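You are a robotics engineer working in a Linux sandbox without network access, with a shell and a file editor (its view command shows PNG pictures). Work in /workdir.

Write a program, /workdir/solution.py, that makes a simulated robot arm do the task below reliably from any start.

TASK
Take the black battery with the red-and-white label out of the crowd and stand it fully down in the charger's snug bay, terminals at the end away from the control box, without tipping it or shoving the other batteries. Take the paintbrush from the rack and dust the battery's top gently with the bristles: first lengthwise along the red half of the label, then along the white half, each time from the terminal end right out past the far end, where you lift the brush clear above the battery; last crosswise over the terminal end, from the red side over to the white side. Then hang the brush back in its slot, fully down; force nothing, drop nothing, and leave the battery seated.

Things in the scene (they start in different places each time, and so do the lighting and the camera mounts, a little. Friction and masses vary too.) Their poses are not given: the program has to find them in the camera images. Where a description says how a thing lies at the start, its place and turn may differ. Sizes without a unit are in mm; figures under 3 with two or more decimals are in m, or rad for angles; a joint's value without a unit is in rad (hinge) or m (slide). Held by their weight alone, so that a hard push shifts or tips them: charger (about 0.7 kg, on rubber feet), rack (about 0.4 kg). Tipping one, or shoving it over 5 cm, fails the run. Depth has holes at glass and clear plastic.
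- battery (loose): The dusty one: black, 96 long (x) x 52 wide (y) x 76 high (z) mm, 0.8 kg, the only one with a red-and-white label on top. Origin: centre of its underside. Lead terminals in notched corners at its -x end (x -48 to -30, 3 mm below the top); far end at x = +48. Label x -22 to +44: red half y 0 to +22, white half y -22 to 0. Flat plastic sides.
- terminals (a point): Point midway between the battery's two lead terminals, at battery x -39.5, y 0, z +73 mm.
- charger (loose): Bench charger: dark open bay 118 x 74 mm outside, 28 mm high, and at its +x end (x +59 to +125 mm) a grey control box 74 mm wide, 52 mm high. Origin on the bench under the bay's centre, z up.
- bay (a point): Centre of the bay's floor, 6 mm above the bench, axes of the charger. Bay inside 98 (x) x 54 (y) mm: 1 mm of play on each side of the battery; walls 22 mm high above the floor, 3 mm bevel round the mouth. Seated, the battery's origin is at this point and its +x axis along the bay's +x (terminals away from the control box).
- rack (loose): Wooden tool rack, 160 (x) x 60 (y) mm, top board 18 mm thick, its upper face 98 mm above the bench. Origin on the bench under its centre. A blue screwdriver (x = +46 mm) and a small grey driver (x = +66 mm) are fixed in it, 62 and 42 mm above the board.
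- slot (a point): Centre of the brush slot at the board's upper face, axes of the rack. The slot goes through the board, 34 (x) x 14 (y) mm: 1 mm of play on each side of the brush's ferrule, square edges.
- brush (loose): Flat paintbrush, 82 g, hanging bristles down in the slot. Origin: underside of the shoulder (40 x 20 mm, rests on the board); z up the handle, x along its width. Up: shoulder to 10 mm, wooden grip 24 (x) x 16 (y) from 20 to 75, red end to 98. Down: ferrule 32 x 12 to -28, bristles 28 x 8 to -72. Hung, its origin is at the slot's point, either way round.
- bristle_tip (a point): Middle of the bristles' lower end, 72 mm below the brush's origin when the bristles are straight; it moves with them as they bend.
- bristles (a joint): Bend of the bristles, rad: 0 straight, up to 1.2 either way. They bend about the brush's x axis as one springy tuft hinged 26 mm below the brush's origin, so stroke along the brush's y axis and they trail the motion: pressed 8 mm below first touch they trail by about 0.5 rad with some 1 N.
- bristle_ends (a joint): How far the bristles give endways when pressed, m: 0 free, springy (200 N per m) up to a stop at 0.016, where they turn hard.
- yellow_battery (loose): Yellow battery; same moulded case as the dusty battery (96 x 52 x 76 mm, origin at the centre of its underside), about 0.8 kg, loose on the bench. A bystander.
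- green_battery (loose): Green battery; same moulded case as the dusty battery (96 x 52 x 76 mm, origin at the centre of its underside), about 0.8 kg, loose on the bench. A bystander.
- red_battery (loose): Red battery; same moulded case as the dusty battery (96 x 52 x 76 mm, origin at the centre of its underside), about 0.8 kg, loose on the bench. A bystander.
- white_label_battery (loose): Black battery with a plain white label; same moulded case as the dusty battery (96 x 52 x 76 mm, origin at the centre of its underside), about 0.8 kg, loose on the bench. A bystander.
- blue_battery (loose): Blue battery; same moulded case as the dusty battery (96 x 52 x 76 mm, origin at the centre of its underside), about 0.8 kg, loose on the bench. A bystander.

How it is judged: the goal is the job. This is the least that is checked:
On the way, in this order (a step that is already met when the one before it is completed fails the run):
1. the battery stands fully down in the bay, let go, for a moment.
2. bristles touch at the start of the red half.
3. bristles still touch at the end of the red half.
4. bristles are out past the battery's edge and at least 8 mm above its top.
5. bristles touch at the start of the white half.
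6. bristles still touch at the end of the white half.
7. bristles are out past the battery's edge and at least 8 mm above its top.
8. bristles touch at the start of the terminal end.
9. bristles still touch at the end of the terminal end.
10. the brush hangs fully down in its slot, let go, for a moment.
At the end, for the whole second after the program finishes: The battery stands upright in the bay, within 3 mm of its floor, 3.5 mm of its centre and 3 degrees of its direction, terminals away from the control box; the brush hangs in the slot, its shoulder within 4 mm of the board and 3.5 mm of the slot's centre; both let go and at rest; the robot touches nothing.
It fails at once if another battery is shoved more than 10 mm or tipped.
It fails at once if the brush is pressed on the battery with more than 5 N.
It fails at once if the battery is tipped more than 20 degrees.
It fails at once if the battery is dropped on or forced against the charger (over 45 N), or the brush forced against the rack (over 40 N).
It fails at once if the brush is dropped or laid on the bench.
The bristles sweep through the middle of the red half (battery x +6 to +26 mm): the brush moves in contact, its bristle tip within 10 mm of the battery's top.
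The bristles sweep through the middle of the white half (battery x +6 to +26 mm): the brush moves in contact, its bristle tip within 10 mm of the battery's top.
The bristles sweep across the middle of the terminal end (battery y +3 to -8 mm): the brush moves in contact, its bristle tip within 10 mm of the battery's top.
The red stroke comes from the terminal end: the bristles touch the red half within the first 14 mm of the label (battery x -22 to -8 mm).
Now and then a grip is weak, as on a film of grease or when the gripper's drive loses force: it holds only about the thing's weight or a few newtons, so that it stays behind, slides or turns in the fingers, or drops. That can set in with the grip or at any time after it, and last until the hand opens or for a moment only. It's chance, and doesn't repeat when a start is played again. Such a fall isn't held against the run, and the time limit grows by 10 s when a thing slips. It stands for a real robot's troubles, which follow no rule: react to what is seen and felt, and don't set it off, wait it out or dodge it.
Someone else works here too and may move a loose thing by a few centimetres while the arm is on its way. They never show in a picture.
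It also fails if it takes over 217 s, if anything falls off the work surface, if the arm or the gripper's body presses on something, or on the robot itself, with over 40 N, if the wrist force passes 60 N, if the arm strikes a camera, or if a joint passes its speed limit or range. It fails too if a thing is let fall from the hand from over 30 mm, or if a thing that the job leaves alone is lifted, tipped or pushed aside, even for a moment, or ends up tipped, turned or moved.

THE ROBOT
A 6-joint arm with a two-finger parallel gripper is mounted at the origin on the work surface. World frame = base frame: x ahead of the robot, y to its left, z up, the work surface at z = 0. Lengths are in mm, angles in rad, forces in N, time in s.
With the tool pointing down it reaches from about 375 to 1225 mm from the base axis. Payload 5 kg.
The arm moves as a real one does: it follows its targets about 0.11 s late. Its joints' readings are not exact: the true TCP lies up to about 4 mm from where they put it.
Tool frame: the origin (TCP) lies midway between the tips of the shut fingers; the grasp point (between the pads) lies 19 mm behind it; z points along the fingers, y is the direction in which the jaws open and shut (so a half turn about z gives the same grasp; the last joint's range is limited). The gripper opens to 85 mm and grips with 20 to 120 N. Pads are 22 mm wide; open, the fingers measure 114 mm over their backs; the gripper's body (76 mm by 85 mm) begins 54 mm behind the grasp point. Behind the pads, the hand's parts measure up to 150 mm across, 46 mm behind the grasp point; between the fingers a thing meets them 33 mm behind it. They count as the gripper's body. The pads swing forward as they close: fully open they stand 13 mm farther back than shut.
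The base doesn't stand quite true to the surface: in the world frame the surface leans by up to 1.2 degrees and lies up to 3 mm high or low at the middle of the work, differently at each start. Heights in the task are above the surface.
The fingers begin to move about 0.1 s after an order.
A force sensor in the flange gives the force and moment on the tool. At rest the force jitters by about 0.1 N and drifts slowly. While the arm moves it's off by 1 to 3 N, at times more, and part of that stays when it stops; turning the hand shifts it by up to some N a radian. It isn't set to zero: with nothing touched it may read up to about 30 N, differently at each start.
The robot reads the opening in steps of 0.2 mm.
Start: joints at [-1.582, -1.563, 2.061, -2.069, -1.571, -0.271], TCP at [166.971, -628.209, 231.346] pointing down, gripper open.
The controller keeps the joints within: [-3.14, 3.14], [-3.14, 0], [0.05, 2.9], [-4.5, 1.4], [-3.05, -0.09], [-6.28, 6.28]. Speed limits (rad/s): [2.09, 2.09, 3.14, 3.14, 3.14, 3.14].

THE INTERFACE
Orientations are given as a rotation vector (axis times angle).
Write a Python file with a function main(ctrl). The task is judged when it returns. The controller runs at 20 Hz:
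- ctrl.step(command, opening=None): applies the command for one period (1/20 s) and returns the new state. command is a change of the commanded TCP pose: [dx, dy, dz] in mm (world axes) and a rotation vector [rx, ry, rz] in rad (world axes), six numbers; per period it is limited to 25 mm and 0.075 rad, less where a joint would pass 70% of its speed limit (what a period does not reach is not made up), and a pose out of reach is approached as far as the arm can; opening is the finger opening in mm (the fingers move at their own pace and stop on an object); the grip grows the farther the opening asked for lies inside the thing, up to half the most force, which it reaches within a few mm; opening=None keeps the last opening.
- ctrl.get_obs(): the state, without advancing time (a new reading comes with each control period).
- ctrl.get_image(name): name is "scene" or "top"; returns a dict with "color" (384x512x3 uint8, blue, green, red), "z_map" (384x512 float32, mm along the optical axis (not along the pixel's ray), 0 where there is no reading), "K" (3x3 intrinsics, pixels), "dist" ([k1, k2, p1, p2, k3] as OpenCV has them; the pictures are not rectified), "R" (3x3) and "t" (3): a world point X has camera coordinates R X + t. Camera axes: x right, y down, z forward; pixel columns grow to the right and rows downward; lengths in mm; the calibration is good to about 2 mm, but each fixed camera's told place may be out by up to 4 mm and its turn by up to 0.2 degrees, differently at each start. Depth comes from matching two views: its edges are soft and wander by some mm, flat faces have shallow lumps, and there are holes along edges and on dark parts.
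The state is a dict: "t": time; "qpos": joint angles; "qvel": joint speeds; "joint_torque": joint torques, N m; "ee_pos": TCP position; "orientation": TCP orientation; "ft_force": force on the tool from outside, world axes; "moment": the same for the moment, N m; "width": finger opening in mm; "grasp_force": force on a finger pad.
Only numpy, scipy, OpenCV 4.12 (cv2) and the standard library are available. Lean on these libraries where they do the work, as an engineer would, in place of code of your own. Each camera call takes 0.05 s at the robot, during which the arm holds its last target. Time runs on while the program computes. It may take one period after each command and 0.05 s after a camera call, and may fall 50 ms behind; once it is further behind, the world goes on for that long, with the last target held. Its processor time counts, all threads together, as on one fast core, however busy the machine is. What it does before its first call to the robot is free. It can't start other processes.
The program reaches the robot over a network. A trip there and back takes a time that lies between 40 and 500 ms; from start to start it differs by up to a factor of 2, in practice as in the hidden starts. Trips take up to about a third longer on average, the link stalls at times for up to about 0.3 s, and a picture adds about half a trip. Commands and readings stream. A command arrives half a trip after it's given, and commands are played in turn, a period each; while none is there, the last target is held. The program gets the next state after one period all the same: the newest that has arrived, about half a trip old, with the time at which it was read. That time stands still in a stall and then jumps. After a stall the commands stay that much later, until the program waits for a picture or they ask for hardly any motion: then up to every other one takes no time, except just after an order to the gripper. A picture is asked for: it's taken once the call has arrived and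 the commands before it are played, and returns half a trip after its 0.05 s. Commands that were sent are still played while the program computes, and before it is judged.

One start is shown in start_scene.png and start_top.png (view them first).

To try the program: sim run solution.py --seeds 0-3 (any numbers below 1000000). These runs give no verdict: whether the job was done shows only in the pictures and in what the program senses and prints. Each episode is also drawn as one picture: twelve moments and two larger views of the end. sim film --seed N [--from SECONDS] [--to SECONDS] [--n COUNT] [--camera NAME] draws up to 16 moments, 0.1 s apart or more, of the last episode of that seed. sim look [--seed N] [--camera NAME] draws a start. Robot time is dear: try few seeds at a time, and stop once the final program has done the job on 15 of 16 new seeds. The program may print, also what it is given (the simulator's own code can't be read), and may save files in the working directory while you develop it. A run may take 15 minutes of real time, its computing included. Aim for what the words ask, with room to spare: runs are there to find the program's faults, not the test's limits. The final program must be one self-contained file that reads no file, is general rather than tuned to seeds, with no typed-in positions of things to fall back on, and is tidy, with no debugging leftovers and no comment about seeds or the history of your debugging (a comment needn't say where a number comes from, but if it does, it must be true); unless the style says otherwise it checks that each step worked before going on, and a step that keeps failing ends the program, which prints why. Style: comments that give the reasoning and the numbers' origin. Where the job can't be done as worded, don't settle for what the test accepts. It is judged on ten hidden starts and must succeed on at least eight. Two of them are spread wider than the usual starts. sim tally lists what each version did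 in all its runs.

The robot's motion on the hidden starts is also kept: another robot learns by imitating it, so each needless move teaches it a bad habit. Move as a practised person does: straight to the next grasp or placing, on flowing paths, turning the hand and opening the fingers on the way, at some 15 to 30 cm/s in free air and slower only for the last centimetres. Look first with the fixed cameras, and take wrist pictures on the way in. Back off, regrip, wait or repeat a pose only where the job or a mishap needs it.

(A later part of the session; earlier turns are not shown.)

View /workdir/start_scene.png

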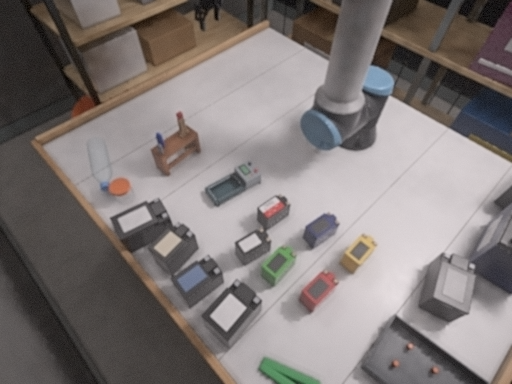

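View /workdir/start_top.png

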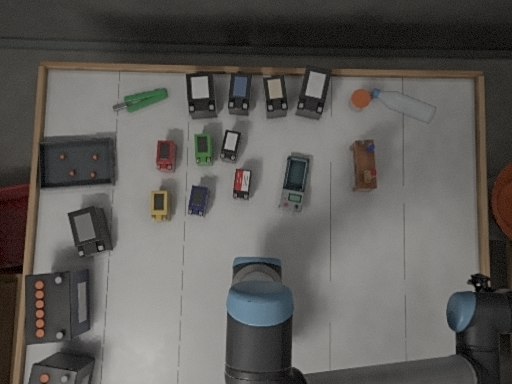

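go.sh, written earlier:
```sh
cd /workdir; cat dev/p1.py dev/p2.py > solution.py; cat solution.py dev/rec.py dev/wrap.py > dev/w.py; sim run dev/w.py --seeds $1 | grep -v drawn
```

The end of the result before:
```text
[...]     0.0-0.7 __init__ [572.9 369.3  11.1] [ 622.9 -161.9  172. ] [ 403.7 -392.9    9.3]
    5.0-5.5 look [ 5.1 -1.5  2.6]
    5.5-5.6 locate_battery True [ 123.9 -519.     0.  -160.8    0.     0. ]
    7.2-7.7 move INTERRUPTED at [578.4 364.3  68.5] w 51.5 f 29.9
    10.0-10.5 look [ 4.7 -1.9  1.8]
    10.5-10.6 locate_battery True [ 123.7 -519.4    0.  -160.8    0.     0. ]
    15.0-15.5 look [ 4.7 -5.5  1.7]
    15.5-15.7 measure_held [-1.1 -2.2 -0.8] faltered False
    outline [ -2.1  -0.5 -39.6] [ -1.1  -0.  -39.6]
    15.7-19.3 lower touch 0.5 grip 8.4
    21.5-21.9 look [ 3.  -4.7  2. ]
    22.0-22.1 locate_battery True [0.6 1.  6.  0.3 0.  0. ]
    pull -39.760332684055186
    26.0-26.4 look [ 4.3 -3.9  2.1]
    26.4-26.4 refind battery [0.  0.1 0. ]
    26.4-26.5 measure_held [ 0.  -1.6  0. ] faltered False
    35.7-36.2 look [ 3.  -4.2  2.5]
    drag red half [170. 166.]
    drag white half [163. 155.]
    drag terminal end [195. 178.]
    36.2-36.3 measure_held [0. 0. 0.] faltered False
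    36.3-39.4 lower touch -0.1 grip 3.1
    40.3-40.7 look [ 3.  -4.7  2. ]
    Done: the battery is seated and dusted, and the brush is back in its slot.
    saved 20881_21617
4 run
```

```bash
cd /workdir; cat dev/p1.py; cat dev/go.sh
```

```bash
cd /workdir; wc dev/p2.py; sed -n 1,420p dev/p2.py
```

```bash
cd /workdir; sed -n 421,1000p dev/p2.py; cat dev/wrap.py dev/rec.py
```

```text
"""Seat the dusty battery in the charger, dust it with the brush, hang the brush back.

Lengths are in mm, angles in rad, forces in N.  A pose is (x, y, z, yaw, pitch, roll) in a
frame that lies in the bench top, so that the task's heights apply as given although the
bench leans.  The hand's frame has its origin at the TCP, z pointing up the fingers and y
along the jaws.

The fits have 1 mm of play, while cameras and joints are each out by several mm.  So before
every grasp or placing one picture is taken that shows both the target and the hand.  Their
difference is free of those errors, and it also catches things that somebody has moved.
"""
from typing import NamedTuple

import cv2
import numpy as np
from scipy.spatial import ConvexHull
from scipy.spatial.transform import Rotation

cv2.setNumThreads(1)  # all threads' time is charged, so more of them gain nothing


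class Failure(Exception):
    """A step that cannot be completed; the message says why."""


# ---------------------------------------------------------------------------- poses

X, Y, Z, YAW, PITCH, ROLL = range(6)


def pose(x=0.0, y=0.0, z=0.0, yaw=0.0, pitch=0.0, roll=0.0):
    return np.array([x, y, z, yaw, pitch, roll], float)


def wrap(angle, period=2 * np.pi):
    return (angle + period / 2) % period - period / 2


def axes(p):
    return Rotation.from_euler("ZYX", p[3:6]).as_matrix()


def pose_of(origin, matrix):
    return np.r_[origin, Rotation.from_matrix(matrix).as_euler("ZYX")]


def carry(p, points):
    """Points given in the frame p, expressed in p's parent frame."""
    return np.asarray(points, float) @ axes(p).T + p[:3]


def compose(a, b):
    return pose_of(carry(a, b[:3]), axes(a) @ axes(b))


def invert(p):
    return pose_of(-p[:3] @ axes(p), axes(p).T)


def raised(p, dz):
    return p + pose(z=dz)


def turned_near(p, yaw, period=2 * np.pi):
    """The pose p turned by whole periods so that its yaw is nearest the given one."""
    return p + pose(yaw=yaw + wrap(p[YAW] - yaw, period) - p[YAW])


def gap(a, b):
    """Distance between two poses along the bench."""
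    return np.hypot(*(a - b)[:2])


WORK_MIDDLE = np.array([650.0, 0.0, 0.0])  # only a reference point for the bench's plane


def bench_frame(plane):
    """The bench's frame in the world, from its (x slope, y slope, height at WORK_MIDDLE)."""
    lean = Rotation.from_rotvec([plane[1], -plane[0], 0.0]).as_matrix()
    return pose_of(WORK_MIDDLE + [0, 0, plane[2]] - lean @ WORK_MIDDLE, lean)


# --------------------------------------------------------------------------- shapes
# Main sizes are the task's.  Small details (lettering, display, knobs, feet, rails, the
# slot's place, the wrist's ring) were measured in the camera pictures.

BATTERY_HEIGHT, BATTERY_WIDTH = 76.0, 52.0
BAY_FLOOR, BAY_RIM = 6.0, 28.0
SLOT = pose(x=-42.0, z=98.0)
BRUSH_TOP, FERRULE_LENGTH, BRISTLE_REACH, HANDLE_THICKNESS = 98.0, 28.0, 72.0, 16.0


def rect(x0, x1, y0, y1, z):
    return np.array([[x0, y0, z], [x1, y0, z], [x1, y1, z], [x0, y1, z]], float)


def disc(x, y, radius, z, corners=8):
    a = np.arange(corners) * 2 * np.pi / corners
    return np.c_[x + radius * np.cos(a), y + radius * np.sin(a), np.full(corners, z)]


def walls(lower, upper):
    """The faces between two outlines, facing outward (for a rect: -y, +x, +y, -x)."""
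    n = len(lower)
    return [np.array([lower[i], lower[(i + 1) % n], upper[(i + 1) % n], upper[i]])
            for i in range(n)]


def solid(lower, upper):
    return walls(lower, upper) + [upper]


def box(x0, x1, y0, y1, z0, z1):
    return solid(rect(x0, x1, y0, y1, z0), rect(x0, x1, y0, y1, z1))


def peg(x, y, radius, z0, z1, corners=8):
    return solid(disc(x, y, radius, z0, corners), disc(x, y, radius, z1, corners))


def part(layer, faces, plain=False):
    """Higher layers are painted over lower ones; a plain part has a single colour."""
    return layer, faces, plain


def placed(parts, where, layers_up):
    return [(layer + layers_up, [carry(where, f) for f in faces], plain)
            for layer, faces, plain in parts]


def marks(cue, xs, ys, z):
    """Points at which the coarse search expects a cue (see Camera.evidence)."""
    return [(cue, x, y, z) for x in xs for y in ys]


class Shape:
    """A thing as flat faces (for the fine fit) and as marks (for the coarse search)."""

    def __init__(self, parts, marks=()):
        faces, self.paint, self.layer, self.centre = [], [], [], []
        for layer, part_faces, plain in parts:
            first = len(faces)
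            for face in part_faces:
                self.paint.append(1 + (first if plain else len(faces)))
                self.layer.append(layer)
                self.centre.append(np.vstack(part_faces).mean(0))
                faces.append(face)
        self.paint, self.centre = np.array(self.paint), np.array(self.centre)
        normal = np.array([np.cross(f[1] - f[0], f[2] - f[1]) for f in faces])
        self.normal = normal / np.linalg.norm(normal, axis=1, keepdims=True)
        self.offset = (self.normal * [f[0] for f in faces]).sum(1)
        self.corners = np.vstack(faces)
        self.first = np.r_[0, np.cumsum([len(f) for f in faces])]
        self.marks = marks
        # Spots halfway between each face's middle and its corners, to be checked for depth.
        self.spots = np.vstack([(f + f.mean(0)) / 2 for f in faces])
        self.spot_normal = np.repeat(self.normal, np.diff(self.first), axis=0)


def battery_parts(underside):
    """Its edges are rounded, so it looks a little smaller than it is.  That shows most at the
    underside, unless its own shadow on what it stands on fills the gap."""
    def outline(z):
        return np.array([(-45.7, -26, z), (45.7, -26, z), (47.2, -24.5, z), (47.2, 24.5, z),
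                         (45.7, 26, z), (-45.7, 26, z), (-47.2, 24.5, z), (-47.2, -24.5, z)])
    return [
        part(0, solid(outline(underside), outline(64))),
        part(1, box(-47.2, -29.5, -8.5, 8.5, 64, 76)),
        part(1, box(-29.5, 47.2, -26, 26, 64, 76)),
        *[part(1, box(-43.8, -34.8, y - 4.5, y + 4.5, 64, 72.5)) for y in (-17.5, 17.5)],
        part(2, [rect(-22, 44, 0, 22, 76), rect(-22, 44, -22, 0, 76)]),
        part(3, [rect(x0, x1, y - 1, y + 1, 76) for x0, x1, y in
                 ((-9, 30, 6), (5, 36, 15), (-5, 30, -16), (-6, 22, -11), (-5, 36, -6))]),
    ]


BATTERY_MARKS = (marks("red", range(-16, 40, 9), (7, 15), 76)
                 + marks("white", range(-16, 40, 9), (-7, -15), 76)
                 + marks("top", (-40, -28), (-16, 0, 16), 76)
                 + marks("air", range(-40, 41, 16), (-35, 35), 76)
                 + marks("air", (-57, 57), (-16, 0, 16), 76))

BAY, BAY_THROAT, BAY_MOUTH = (rect(-49, 49, -27, 27, 6), rect(-49, 49, -27, 27, 25),
                              rect(-52, 52, -30, 30, 28))
CHARGER_PARTS = [
    *[part(0, peg(x, y, 6, 0, 8), plain=True) for x in (-50, 116) for y in (-33, 33)],
    part(1, [BAY] + walls(BAY_THROAT, BAY) + box(-59, 59, -37, 37, 1, 28)[:4]
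         + walls(BAY_MOUTH, BAY_THROAT)),
    part(2, walls(rect(-59, 59, -37, 37, 28), BAY_MOUTH), plain=True),
    part(3, box(59, 125, -37, 37, 1, 52)[:3] + box(59, 125, -37, 37, 28, 52)[3:]),
    part(4, [rect(71, 97, -13.5, 29.5, 52.5), rect(75.5, 92.5, -9, 25, 52.5),
             disc(75, -23.5, 2.5, 52.5), disc(91.5, -23.5, 2.5, 52.5)]),
    *[part(5, peg(111.5, y, 6, 52, 57.5), plain=True) for y in (-18, 18)],
]
CHARGER_MARKS = (marks("top", (68, 84, 100, 116), (-27, -9, 9, 27), 52)
                 + marks("air", (66, 92, 118), (-46, 46), 52)
                 + marks("air", (134,), (-24, 0, 24), 52)
                 + marks("top", range(-54, 55, 12), (-32, 32), 25)
                 + marks("top", (-54,), (-18, -6, 6, 18), 25)
                 + marks("air", range(-54, 55, 27), (-47, 47), 25)
                 + marks("air", (-69,), (-24, 0, 24), 25))

RACK_PARTS = [
    part(0, box(-80, -68, -30, 30, 0, 80)), part(0, box(68, 80, -30, 30, 0, 80)),
    part(0, box(-68, 68, 20, 26, 21, 39)), part(0, box(-68, 68, -26, -20, 21, 39)),
    part(1, box(-80, 80, -30, 30, 80, 98)),
    part(3, walls(disc(46, -10, 9, 98), disc(46, -10, 9, 150))
         + solid(disc(46, -10, 9, 150), disc(46, -10, 4.5, 160)), plain=True),
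    part(3, peg(66, 15, 5.5, 98, 140), plain=True),
]
RACK_MARKS = (marks("wood", range(-72, 73, 16), (-22, 22), 98)
              + marks("wood", (-72, -8, 8, 24), (0,), 98)
              + marks("blue", (42, 46, 50), (-13, -7), 148)
              + marks("air", range(-72, 73, 24), (-40, 40), 98)
              + marks("air", (-90, 90), (-20, 0, 20), 98))
HANDLE_PARTS = [
    part(2, box(-20, 20, -10, 10, 0, 10)),
    part(3, walls(rect(-20, 20, -9, 9, 10), rect(-12, 12, -8, 8, 20))),
    part(4, box(-12, 12, -8, 8, 20, 75)),
    part(5, solid(rect(-10, 10, -6, 6, 75), rect(-8, 8, -5, 5, 98))),
]
BRUSH_PARTS = [part(0, box(-14, 14, -4, 4, -72, -28)), part(1, box(-16, 16, -6, 6, -28, 0)),
               *HANDLE_PARTS]

SEAT = pose(z=BAY_FLOOR)
BATTERY = Shape(battery_parts(0.0), BATTERY_MARKS)
LIFTED_BATTERY = Shape(battery_parts(3.3))
CHARGER = Shape(CHARGER_PARTS, CHARGER_MARKS)
LOADED_CHARGER = Shape(CHARGER_PARTS + placed(battery_parts(0.0), SEAT, 6),
                       CHARGER_MARKS + [(cue, x, y, z + BAY_FLOOR) for cue, x, y, z in BATTERY_MARKS])
RACK_WITH_BRUSH = Shape(RACK_PARTS + placed(HANDLE_PARTS, SLOT, 0), RACK_MARKS)
EMPTY_RACK = Shape(RACK_PARTS + [part(2, [carry(SLOT, rect(-17, 17, -7, 7, 0))])], RACK_MARKS)
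BRUSH = Shape(BRUSH_PARTS)
HANDLE = Shape(HANDLE_PARTS, [m for z in (30, 45, 60, 75) for m in marks("top", (-5, 0, 5), (0,), z + 6)])
# The force sensor's pale ring between the black gripper and the dark wrist: it is round, so
# it shows where the hand is however the hand is turned.
WRIST = Shape([part(0, peg(0, 0, 36, 160, 190, 24)[:-1], plain=True),
               part(1, peg(0, 0, 45, 180.5, 223, 24)[:-1]),
               part(2, peg(0, 0, 45, 223, 275, 24)[:-1], plain=True)])


# --------------------------------------------------------------------------- vision

def blur(image, sigma):
    return cv2.GaussianBlur(image, (0, 0), sigma)


def square(size):
    return np.ones((size, size), np.uint8)


class Camera:
    """A fixed camera and its latest picture, in the bench frame as this camera sees it."""

    SUBPIXELS = 6  # shapes are drawn this much finer than the picture
    FIT_UNITS = pose(1, 1, 1, 0.01, 0.01, 0.01)  # steps that move an edge about equally far

    def __init__(self, image, softness):
        self.softness = softness  # the lens's blur, pixels
        self.K, self.dist = image["K"], image["dist"]
        rows, cols = image["z_map"].shape
        self.size = np.array([cols, rows])
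        pixels = np.dstack(np.meshgrid(np.arange(cols), np.arange(rows))).astype(np.float32)
        flat = cv2.undistortPoints(pixels.reshape(-1, 1, 2), self.K, self.dist)
        rays = np.dstack([flat.reshape(rows, cols, 2), np.ones((rows, cols), np.float32)])
        cloud = (rays * image["z_map"][..., None])[::2, ::2].reshape(-1, 3)
        self.plane = self.fit_plane((cloud - image["t"]) @ image["R"])
        bench = bench_frame(self.plane)
        self.R, self.t = image["R"] @ axes(bench), image["R"] @ bench[:3] + image["t"]
        self.eye = -self.R.T @ self.t
        self.rays = (rays @ self.R).astype(np.float32)
        self.load(image)

    @staticmethod
    def fit_plane(points):
        """Most low points in the work area are bare bench; the others are trimmed away."""
        points = points - WORK_MIDDLE
        points = points[(abs(points) < [300, 550, 30]).all(1)]
        basis = np.c_[points[:, :2], np.ones(len(points))]
        keep = np.ones(len(points), bool)
        for _ in range(6):
            plane = np.linalg.lstsq(basis[keep], points[keep, 2], rcond=None)[0]
            error = points[:, 2] - basis @ plane
            keep = abs(error) < 2.5 * error[keep].std()
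        return plane

    def load(self, image):
        self.colour, self.depth = image["color"], image["z_map"]
        # Edges blur in linear light; fitted to the gamma-coded values, dark things shrink.
        self.light = cv2.LUT(self.colour, (86 * (np.arange(256) / 128) ** 2.2).astype(np.float32))
        smooth = cv2.medianBlur(self.depth, 3)
        self.height = np.where(smooth > 0, self.rays[..., 2] * smooth + np.float32(self.eye[2]),
                               np.float32(np.nan))
        self.ignore = np.zeros(self.depth.shape, np.uint8)

    def cloud(self, low, high):
        """The points seen between two heights."""
        seen = (self.height > low) & (self.height < high)
        rays = self.rays[seen]
        return self.eye + rays * ((self.height[seen] - self.eye[2]) / rays[:, 2])[:, None]

    def project(self, points):
        """Pixels of points.  (cv2.projectPoints also builds Jacobians, which is too slow.)"""
        c = points @ self.R.T + self.t
        x, y = c[..., 0] / c[..., 2], c[..., 1] / c[..., 2]
        k1, k2, p1, p2, k3 = self.dist
        r2 = x * x + y * y
        radial = 1 + r2 * (k1 + r2 * (k2 + r2 * k3))
        u = x * radial + 2 * p1 * x * y + p2 * (r2 + 2 * x * x)
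        v = y * radial + 2 * p2 * x * y + p1 * (r2 + 2 * y * y)
        return np.stack([u * self.K[0, 0] + self.K[0, 2], v * self.K[1, 1] + self.K[1, 2]], -1)

    def blank_out(self, points):
        """Keep the outline of these points out of the fits to the present picture."""
        outline = cv2.convexHull(np.round(self.project(points)).astype(np.int32))
        cv2.fillConvexPoly(self.ignore, outline, 1)

    def evidence(self, cues, xs, ys, z):
        """Maps over the level z: +1 where a cue is seen, -1 where not, 0 where hidden."""
        grid = np.dstack([*np.meshgrid(xs, ys), np.full((len(ys), len(xs)), z)])
        pixels = self.project(grid).astype(np.float32)
        above = cv2.remap(self.height, pixels, None, cv2.INTER_NEAREST, borderValue=np.nan) - z
        colour = cv2.remap(self.colour, pixels, None, cv2.INTER_LINEAR)
        b, g, r = np.moveaxis(colour.astype(np.float32), -1, 0)
        level, below = abs(above) < 11, above <= -11  # 11 mm: over twice the depth's noise
        tests = {"top": level, "air": below,
                 "red": level & (r > 1.25 * g) & (b > 0.8 * g),
                 "white": level & (r < 1.2 * g) & (b > 0.8 * g) & (g > 0.5 * np.median(g)),
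                 "wood": level & (r > 1.1 * g) & (g > b),
                 "blue": (b > 1.25 * r)}
        return {cue: np.where(tests[cue], 1, -1 * (level | below)).astype(np.int16)
                for cue in cues}

    def search(self, shape, centre, reach, yaws, pitch=3.0):
        """The best pose on a grid about centre, and the net share of marks that agree."""
        places = np.array([m[1:] for m in shape.marks], float)
        rim = int(np.hypot(places[:, 0], places[:, 1]).max() / pitch) + 2
        nx, ny = (np.broadcast_to(reach, 2) / pitch).astype(int)
        xs = centre[X] + pitch * np.arange(-nx - rim, nx + rim + 1)
        ys = centre[Y] + pitch * np.arange(-ny - rim, ny + rim + 1)
        maps = {z: self.evidence({m[0] for m in shape.marks if m[3] == z}, xs, ys, z + centre[Z])
                for z in set(places[:, 2])}
        scores = np.zeros((len(yaws), 2 * ny + 1, 2 * nx + 1), np.int16)
        for score, yaw in zip(scores, yaws):
            cells = np.round(carry(pose(yaw=yaw), places)[:, :2] / pitch).astype(int) + rim
            for (cue, _, _, z), (i, j) in zip(shape.marks, cells):
                score += maps[z][cue][j:j + 2 * ny + 1, i:i + 2 * nx + 1]
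        # The top of the peak is flat, so take the middle of it.
        peak = np.array(np.unravel_index(scores.argmax(), scores.shape))
        tied = np.argwhere(scores >= scores.max() - 2)
        k, j, i = tied[(abs(tied - peak) <= 4).all(1)].mean(0)
        found = pose(xs[rim] + pitch * i, ys[rim] + pitch * j, centre[Z],
                     np.interp(k, np.arange(len(yaws)), yaws))
        return found, scores.max() / len(places)

    def draw(self, shape, where):
        """Render a shape: its window in the picture, each paint's share of every pixel
        (paint 0 is the background), the face at each pixel (-1: none) and its depth."""
        n = self.SUBPIXELS
        eye = carry(invert(where), self.eye)
        order = np.lexsort((-np.linalg.norm(shape.centre - eye, axis=1), shape.layer))
        order = order[(shape.normal @ eye > shape.offset)[order]]
        corners = carry(where, shape.corners)
        pixels = self.project(corners)
        low = np.clip(pixels.min(0).astype(int) - 6, 0, self.size - 8)
        high = np.clip(pixels.max(0).astype(int) + 8, low + 8, self.size)
        cols, rows = high - low
        window = np.s_[low[1]:high[1], low[0]:high[0]]

        canvas = np.zeros((rows * n, cols * n), np.uint8)
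        fine = np.round(((pixels - low + 0.5) * n - 0.5) * 16).astype(np.int32)
        for i in order:
            cv2.fillConvexPoly(canvas, fine[shape.first[i]:shape.first[i + 1]], int(i) + 1, shift=4)
        paints, index = np.unique(np.r_[0, shape.paint[order]], return_inverse=True)
        paint_of = np.zeros(256, int)
        paint_of[order + 1] = index[1:]
        cell = (np.arange(rows * n) // n)[:, None] * cols + np.arange(cols * n) // n
        share = np.bincount((cell * len(paints) + paint_of[canvas]).ravel(),
                            minlength=rows * cols * len(paints)).astype(np.float32) / n ** 2

        face = canvas[n // 2::n, n // 2::n].astype(int) - 1
        normal = shape.normal[face]
        slant = (self.rays[window] @ axes(where) * normal).sum(-1) - 1e-9
        corner_depth = corners @ self.R[2] + self.t[2]
        depth = np.clip((shape.offset[face] - normal @ eye) / slant,
                        np.minimum.reduceat(corner_depth, shape.first[:-1])[face],
                        np.maximum.reduceat(corner_depth, shape.first[:-1])[face])
        depth = np.where(face >= 0, depth, np.inf).astype(np.float32)
        return window, share.reshape(rows, cols, -1), face, depth

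    def fit_step(self, shape, where, moves, smear, depth_weight):
        """One Gauss-Newton step that brings the rendering onto the picture.

        The faces' colours are solved for each time, so the lighting does not matter.
        moves are the poses after a unit step of each unknown.  Returns the step and the
        share of the picture's local contrast that the shape explains.
        """
        window, share, face, depth = self.draw(shape, where)
        light, seen, rays = self.light[window], self.depth[window], self.rays[window]
        outside = blur(share[..., 0], max(self.softness, 0.8) + smear / 2) > 0.97
        share = blur(share, np.hypot(self.softness, smear))
        if smear:
            light = blur(light, smear)
        nearest = cv2.erode(depth, square(7 if smear else 5))
        covered = (seen > 0) & (seen < nearest - 20) & (nearest < 1e5)
        hidden = (cv2.dilate(covered.astype(np.uint8), square(3)) | self.ignore[window]) > 0
        use = ~outside & ~hidden & (nearest < 1e5)
        if use.sum() < 40:
            return np.zeros(len(moves)), 0.0

        # What lies behind the outline is guessed from the pixels just outside it.
        clear = (outside & ~hidden).astype(np.float32)
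        behind = blur(light * clear[..., None], 1.5) / (blur(clear, 1.5)[..., None] + 1e-6)
        inside = use.astype(np.float32)
        norm = blur(inside, 2.0)[..., None] + 1e-6

        def detail(image):  # shadows and glare are smooth; the edges carry the pose
            return (image - 0.85 * blur(image * inside[..., None], 2.0) / norm)[use]

        basis, target = detail(share[..., 1:]), detail(light - share[..., :1] * behind)
        weight = np.ones((len(basis), 1), np.float32)
        ridge = 0.01 * np.eye(basis.shape[1])  # for faces that hardly show
        for _ in range(2):
            inverse = np.linalg.inv((basis * weight).T @ basis + ridge)
            explain = inverse @ (basis * weight).T
            colours = (explain @ target + inverse @ ridge.sum(1, keepdims=True)
                       * light[use].mean(0)).astype(np.float32)
            error = target - basis @ colours
            weight = 1 / (1 + (error ** 2).mean(1, keepdims=True) / 10 ** 2)

        points = self.eye + rays[use] * np.where(face >= 0, depth, nearest)[use][:, None]
        local, pixels = carry(invert(where), points), self.project(points)
        moved = [carry(m, local) for m in moves]
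        flow = np.zeros((*use.shape, 2, len(moves)), np.float32)
        flow[use] = np.stack([self.project(m) - pixels for m in moved], -1)
        painted = share[..., 1:] @ colours
        slope = np.stack([np.gradient(painted, axis=a) + np.gradient(share[..., :1], axis=a) * behind
                          for a in (1, 0)], -1)
        jacobian = detail(-(slope @ flow).reshape(*use.shape, -1))
        jacobian = (jacobian - basis @ (explain @ jacobian)).reshape(-1, len(moves))
        weighted = jacobian * np.repeat(weight, 3, axis=0)
        hessian, gradient = weighted.T @ jacobian, weighted.T @ error.ravel()

        if depth_weight:  # depth is sound only well inside the outline
            sound = (cv2.erode((~hidden).astype(np.uint8), square(3)) > 0) & (seen > 0)
            sound = (sound & (cv2.dilate(depth, square(5)) < nearest + 45))[use]
            normal = (shape.normal[face[use]] @ axes(where).T)[sound]
            miss = (seen[use] - depth[use])[sound] * (normal * rays[use][sound]).sum(1)
            rise = np.stack([((m - points)[sound] * normal).sum(1) for m in moved], 1)
            weighted = rise * (depth_weight / (1 + (miss / 4) ** 2))[:, None]
            hessian, gradient = hessian + weighted.T @ rise, gradient + weighted.T @ miss

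        step = np.linalg.solve(hessian + 3 * np.eye(len(moves)), gradient)
        return step, 1 - abs(error).sum() / abs(detail(light)).sum()

    def fit(self, shape, start, free=(X, Y, YAW), frame=pose(), depth_weight=0.0):
        """Refine the free parts of a pose (given in frame) to a fraction of a pixel."""
        found, free = start.copy(), list(free)
        # Smearing first widens the range from which the fit finds its way.
        for smear, enough in ((1.3, 0.4), (0.0, 0.08)):
            for _ in range(8):
                moves = [compose(frame, found + unit) for unit in np.diag(self.FIT_UNITS)[free]]
                step, quality = self.fit_step(shape, compose(frame, found), moves, smear,
                                              depth_weight)
                found[free] += np.clip(step, -5, 5) * self.FIT_UNITS[free]
                if abs(step).max() < enough:
                    break
        return found, quality

    def best_by_depth(self, shape, poses):
        """Of many poses, the one that puts most of the shape's spots on a seen surface."""
        matrices = Rotation.from_euler("ZYX", poses[:, 3:]).as_matrix().transpose(0, 2, 1)
        spots = shape.spots @ matrices + poses[:, None, :3]
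        facing = ((self.eye - spots) * (shape.spot_normal @ matrices)).sum(-1) > 0
        u, v = np.clip(np.round(self.project(spots)).astype(int), 0, self.size - 1).T
        seen = self.depth[v, u].T
        beyond = seen - (spots @ self.R[2] + self.t[2])
        votes = np.exp(-(beyond / 8) ** 2) - (beyond > 16)  # seeing through it counts against
        return int((votes * (facing & (seen > 0) & (self.ignore[v, u].T == 0))).sum(1).argmax())

    def find_anywhere(self, shape, base=0.0):
        """Search the whole work area in front of the robot, at every turn."""
        return self.search(shape, pose(*WORK_MIDDLE[:2], base), (350, 640),
                           np.radians(np.arange(0, 360, 8)), 5.0)

    def find_near(self, shape, last, reach=70.0):
        """Search as far round the last pose as somebody may have moved the thing, and fit."""
        yaws = last[YAW] + np.radians(np.arange(-30, 31, 3))
        rough, score = self.search(shape, last, reach, yaws)
        return self.fit(shape, rough)[0], score
cd /workdir; cat dev/p1.py dev/p2.py > solution.py; cat solution.py dev/rec.py dev/wrap.py > dev/w.py; sim run dev/w.py --seeds $1 | grep -v drawn
```

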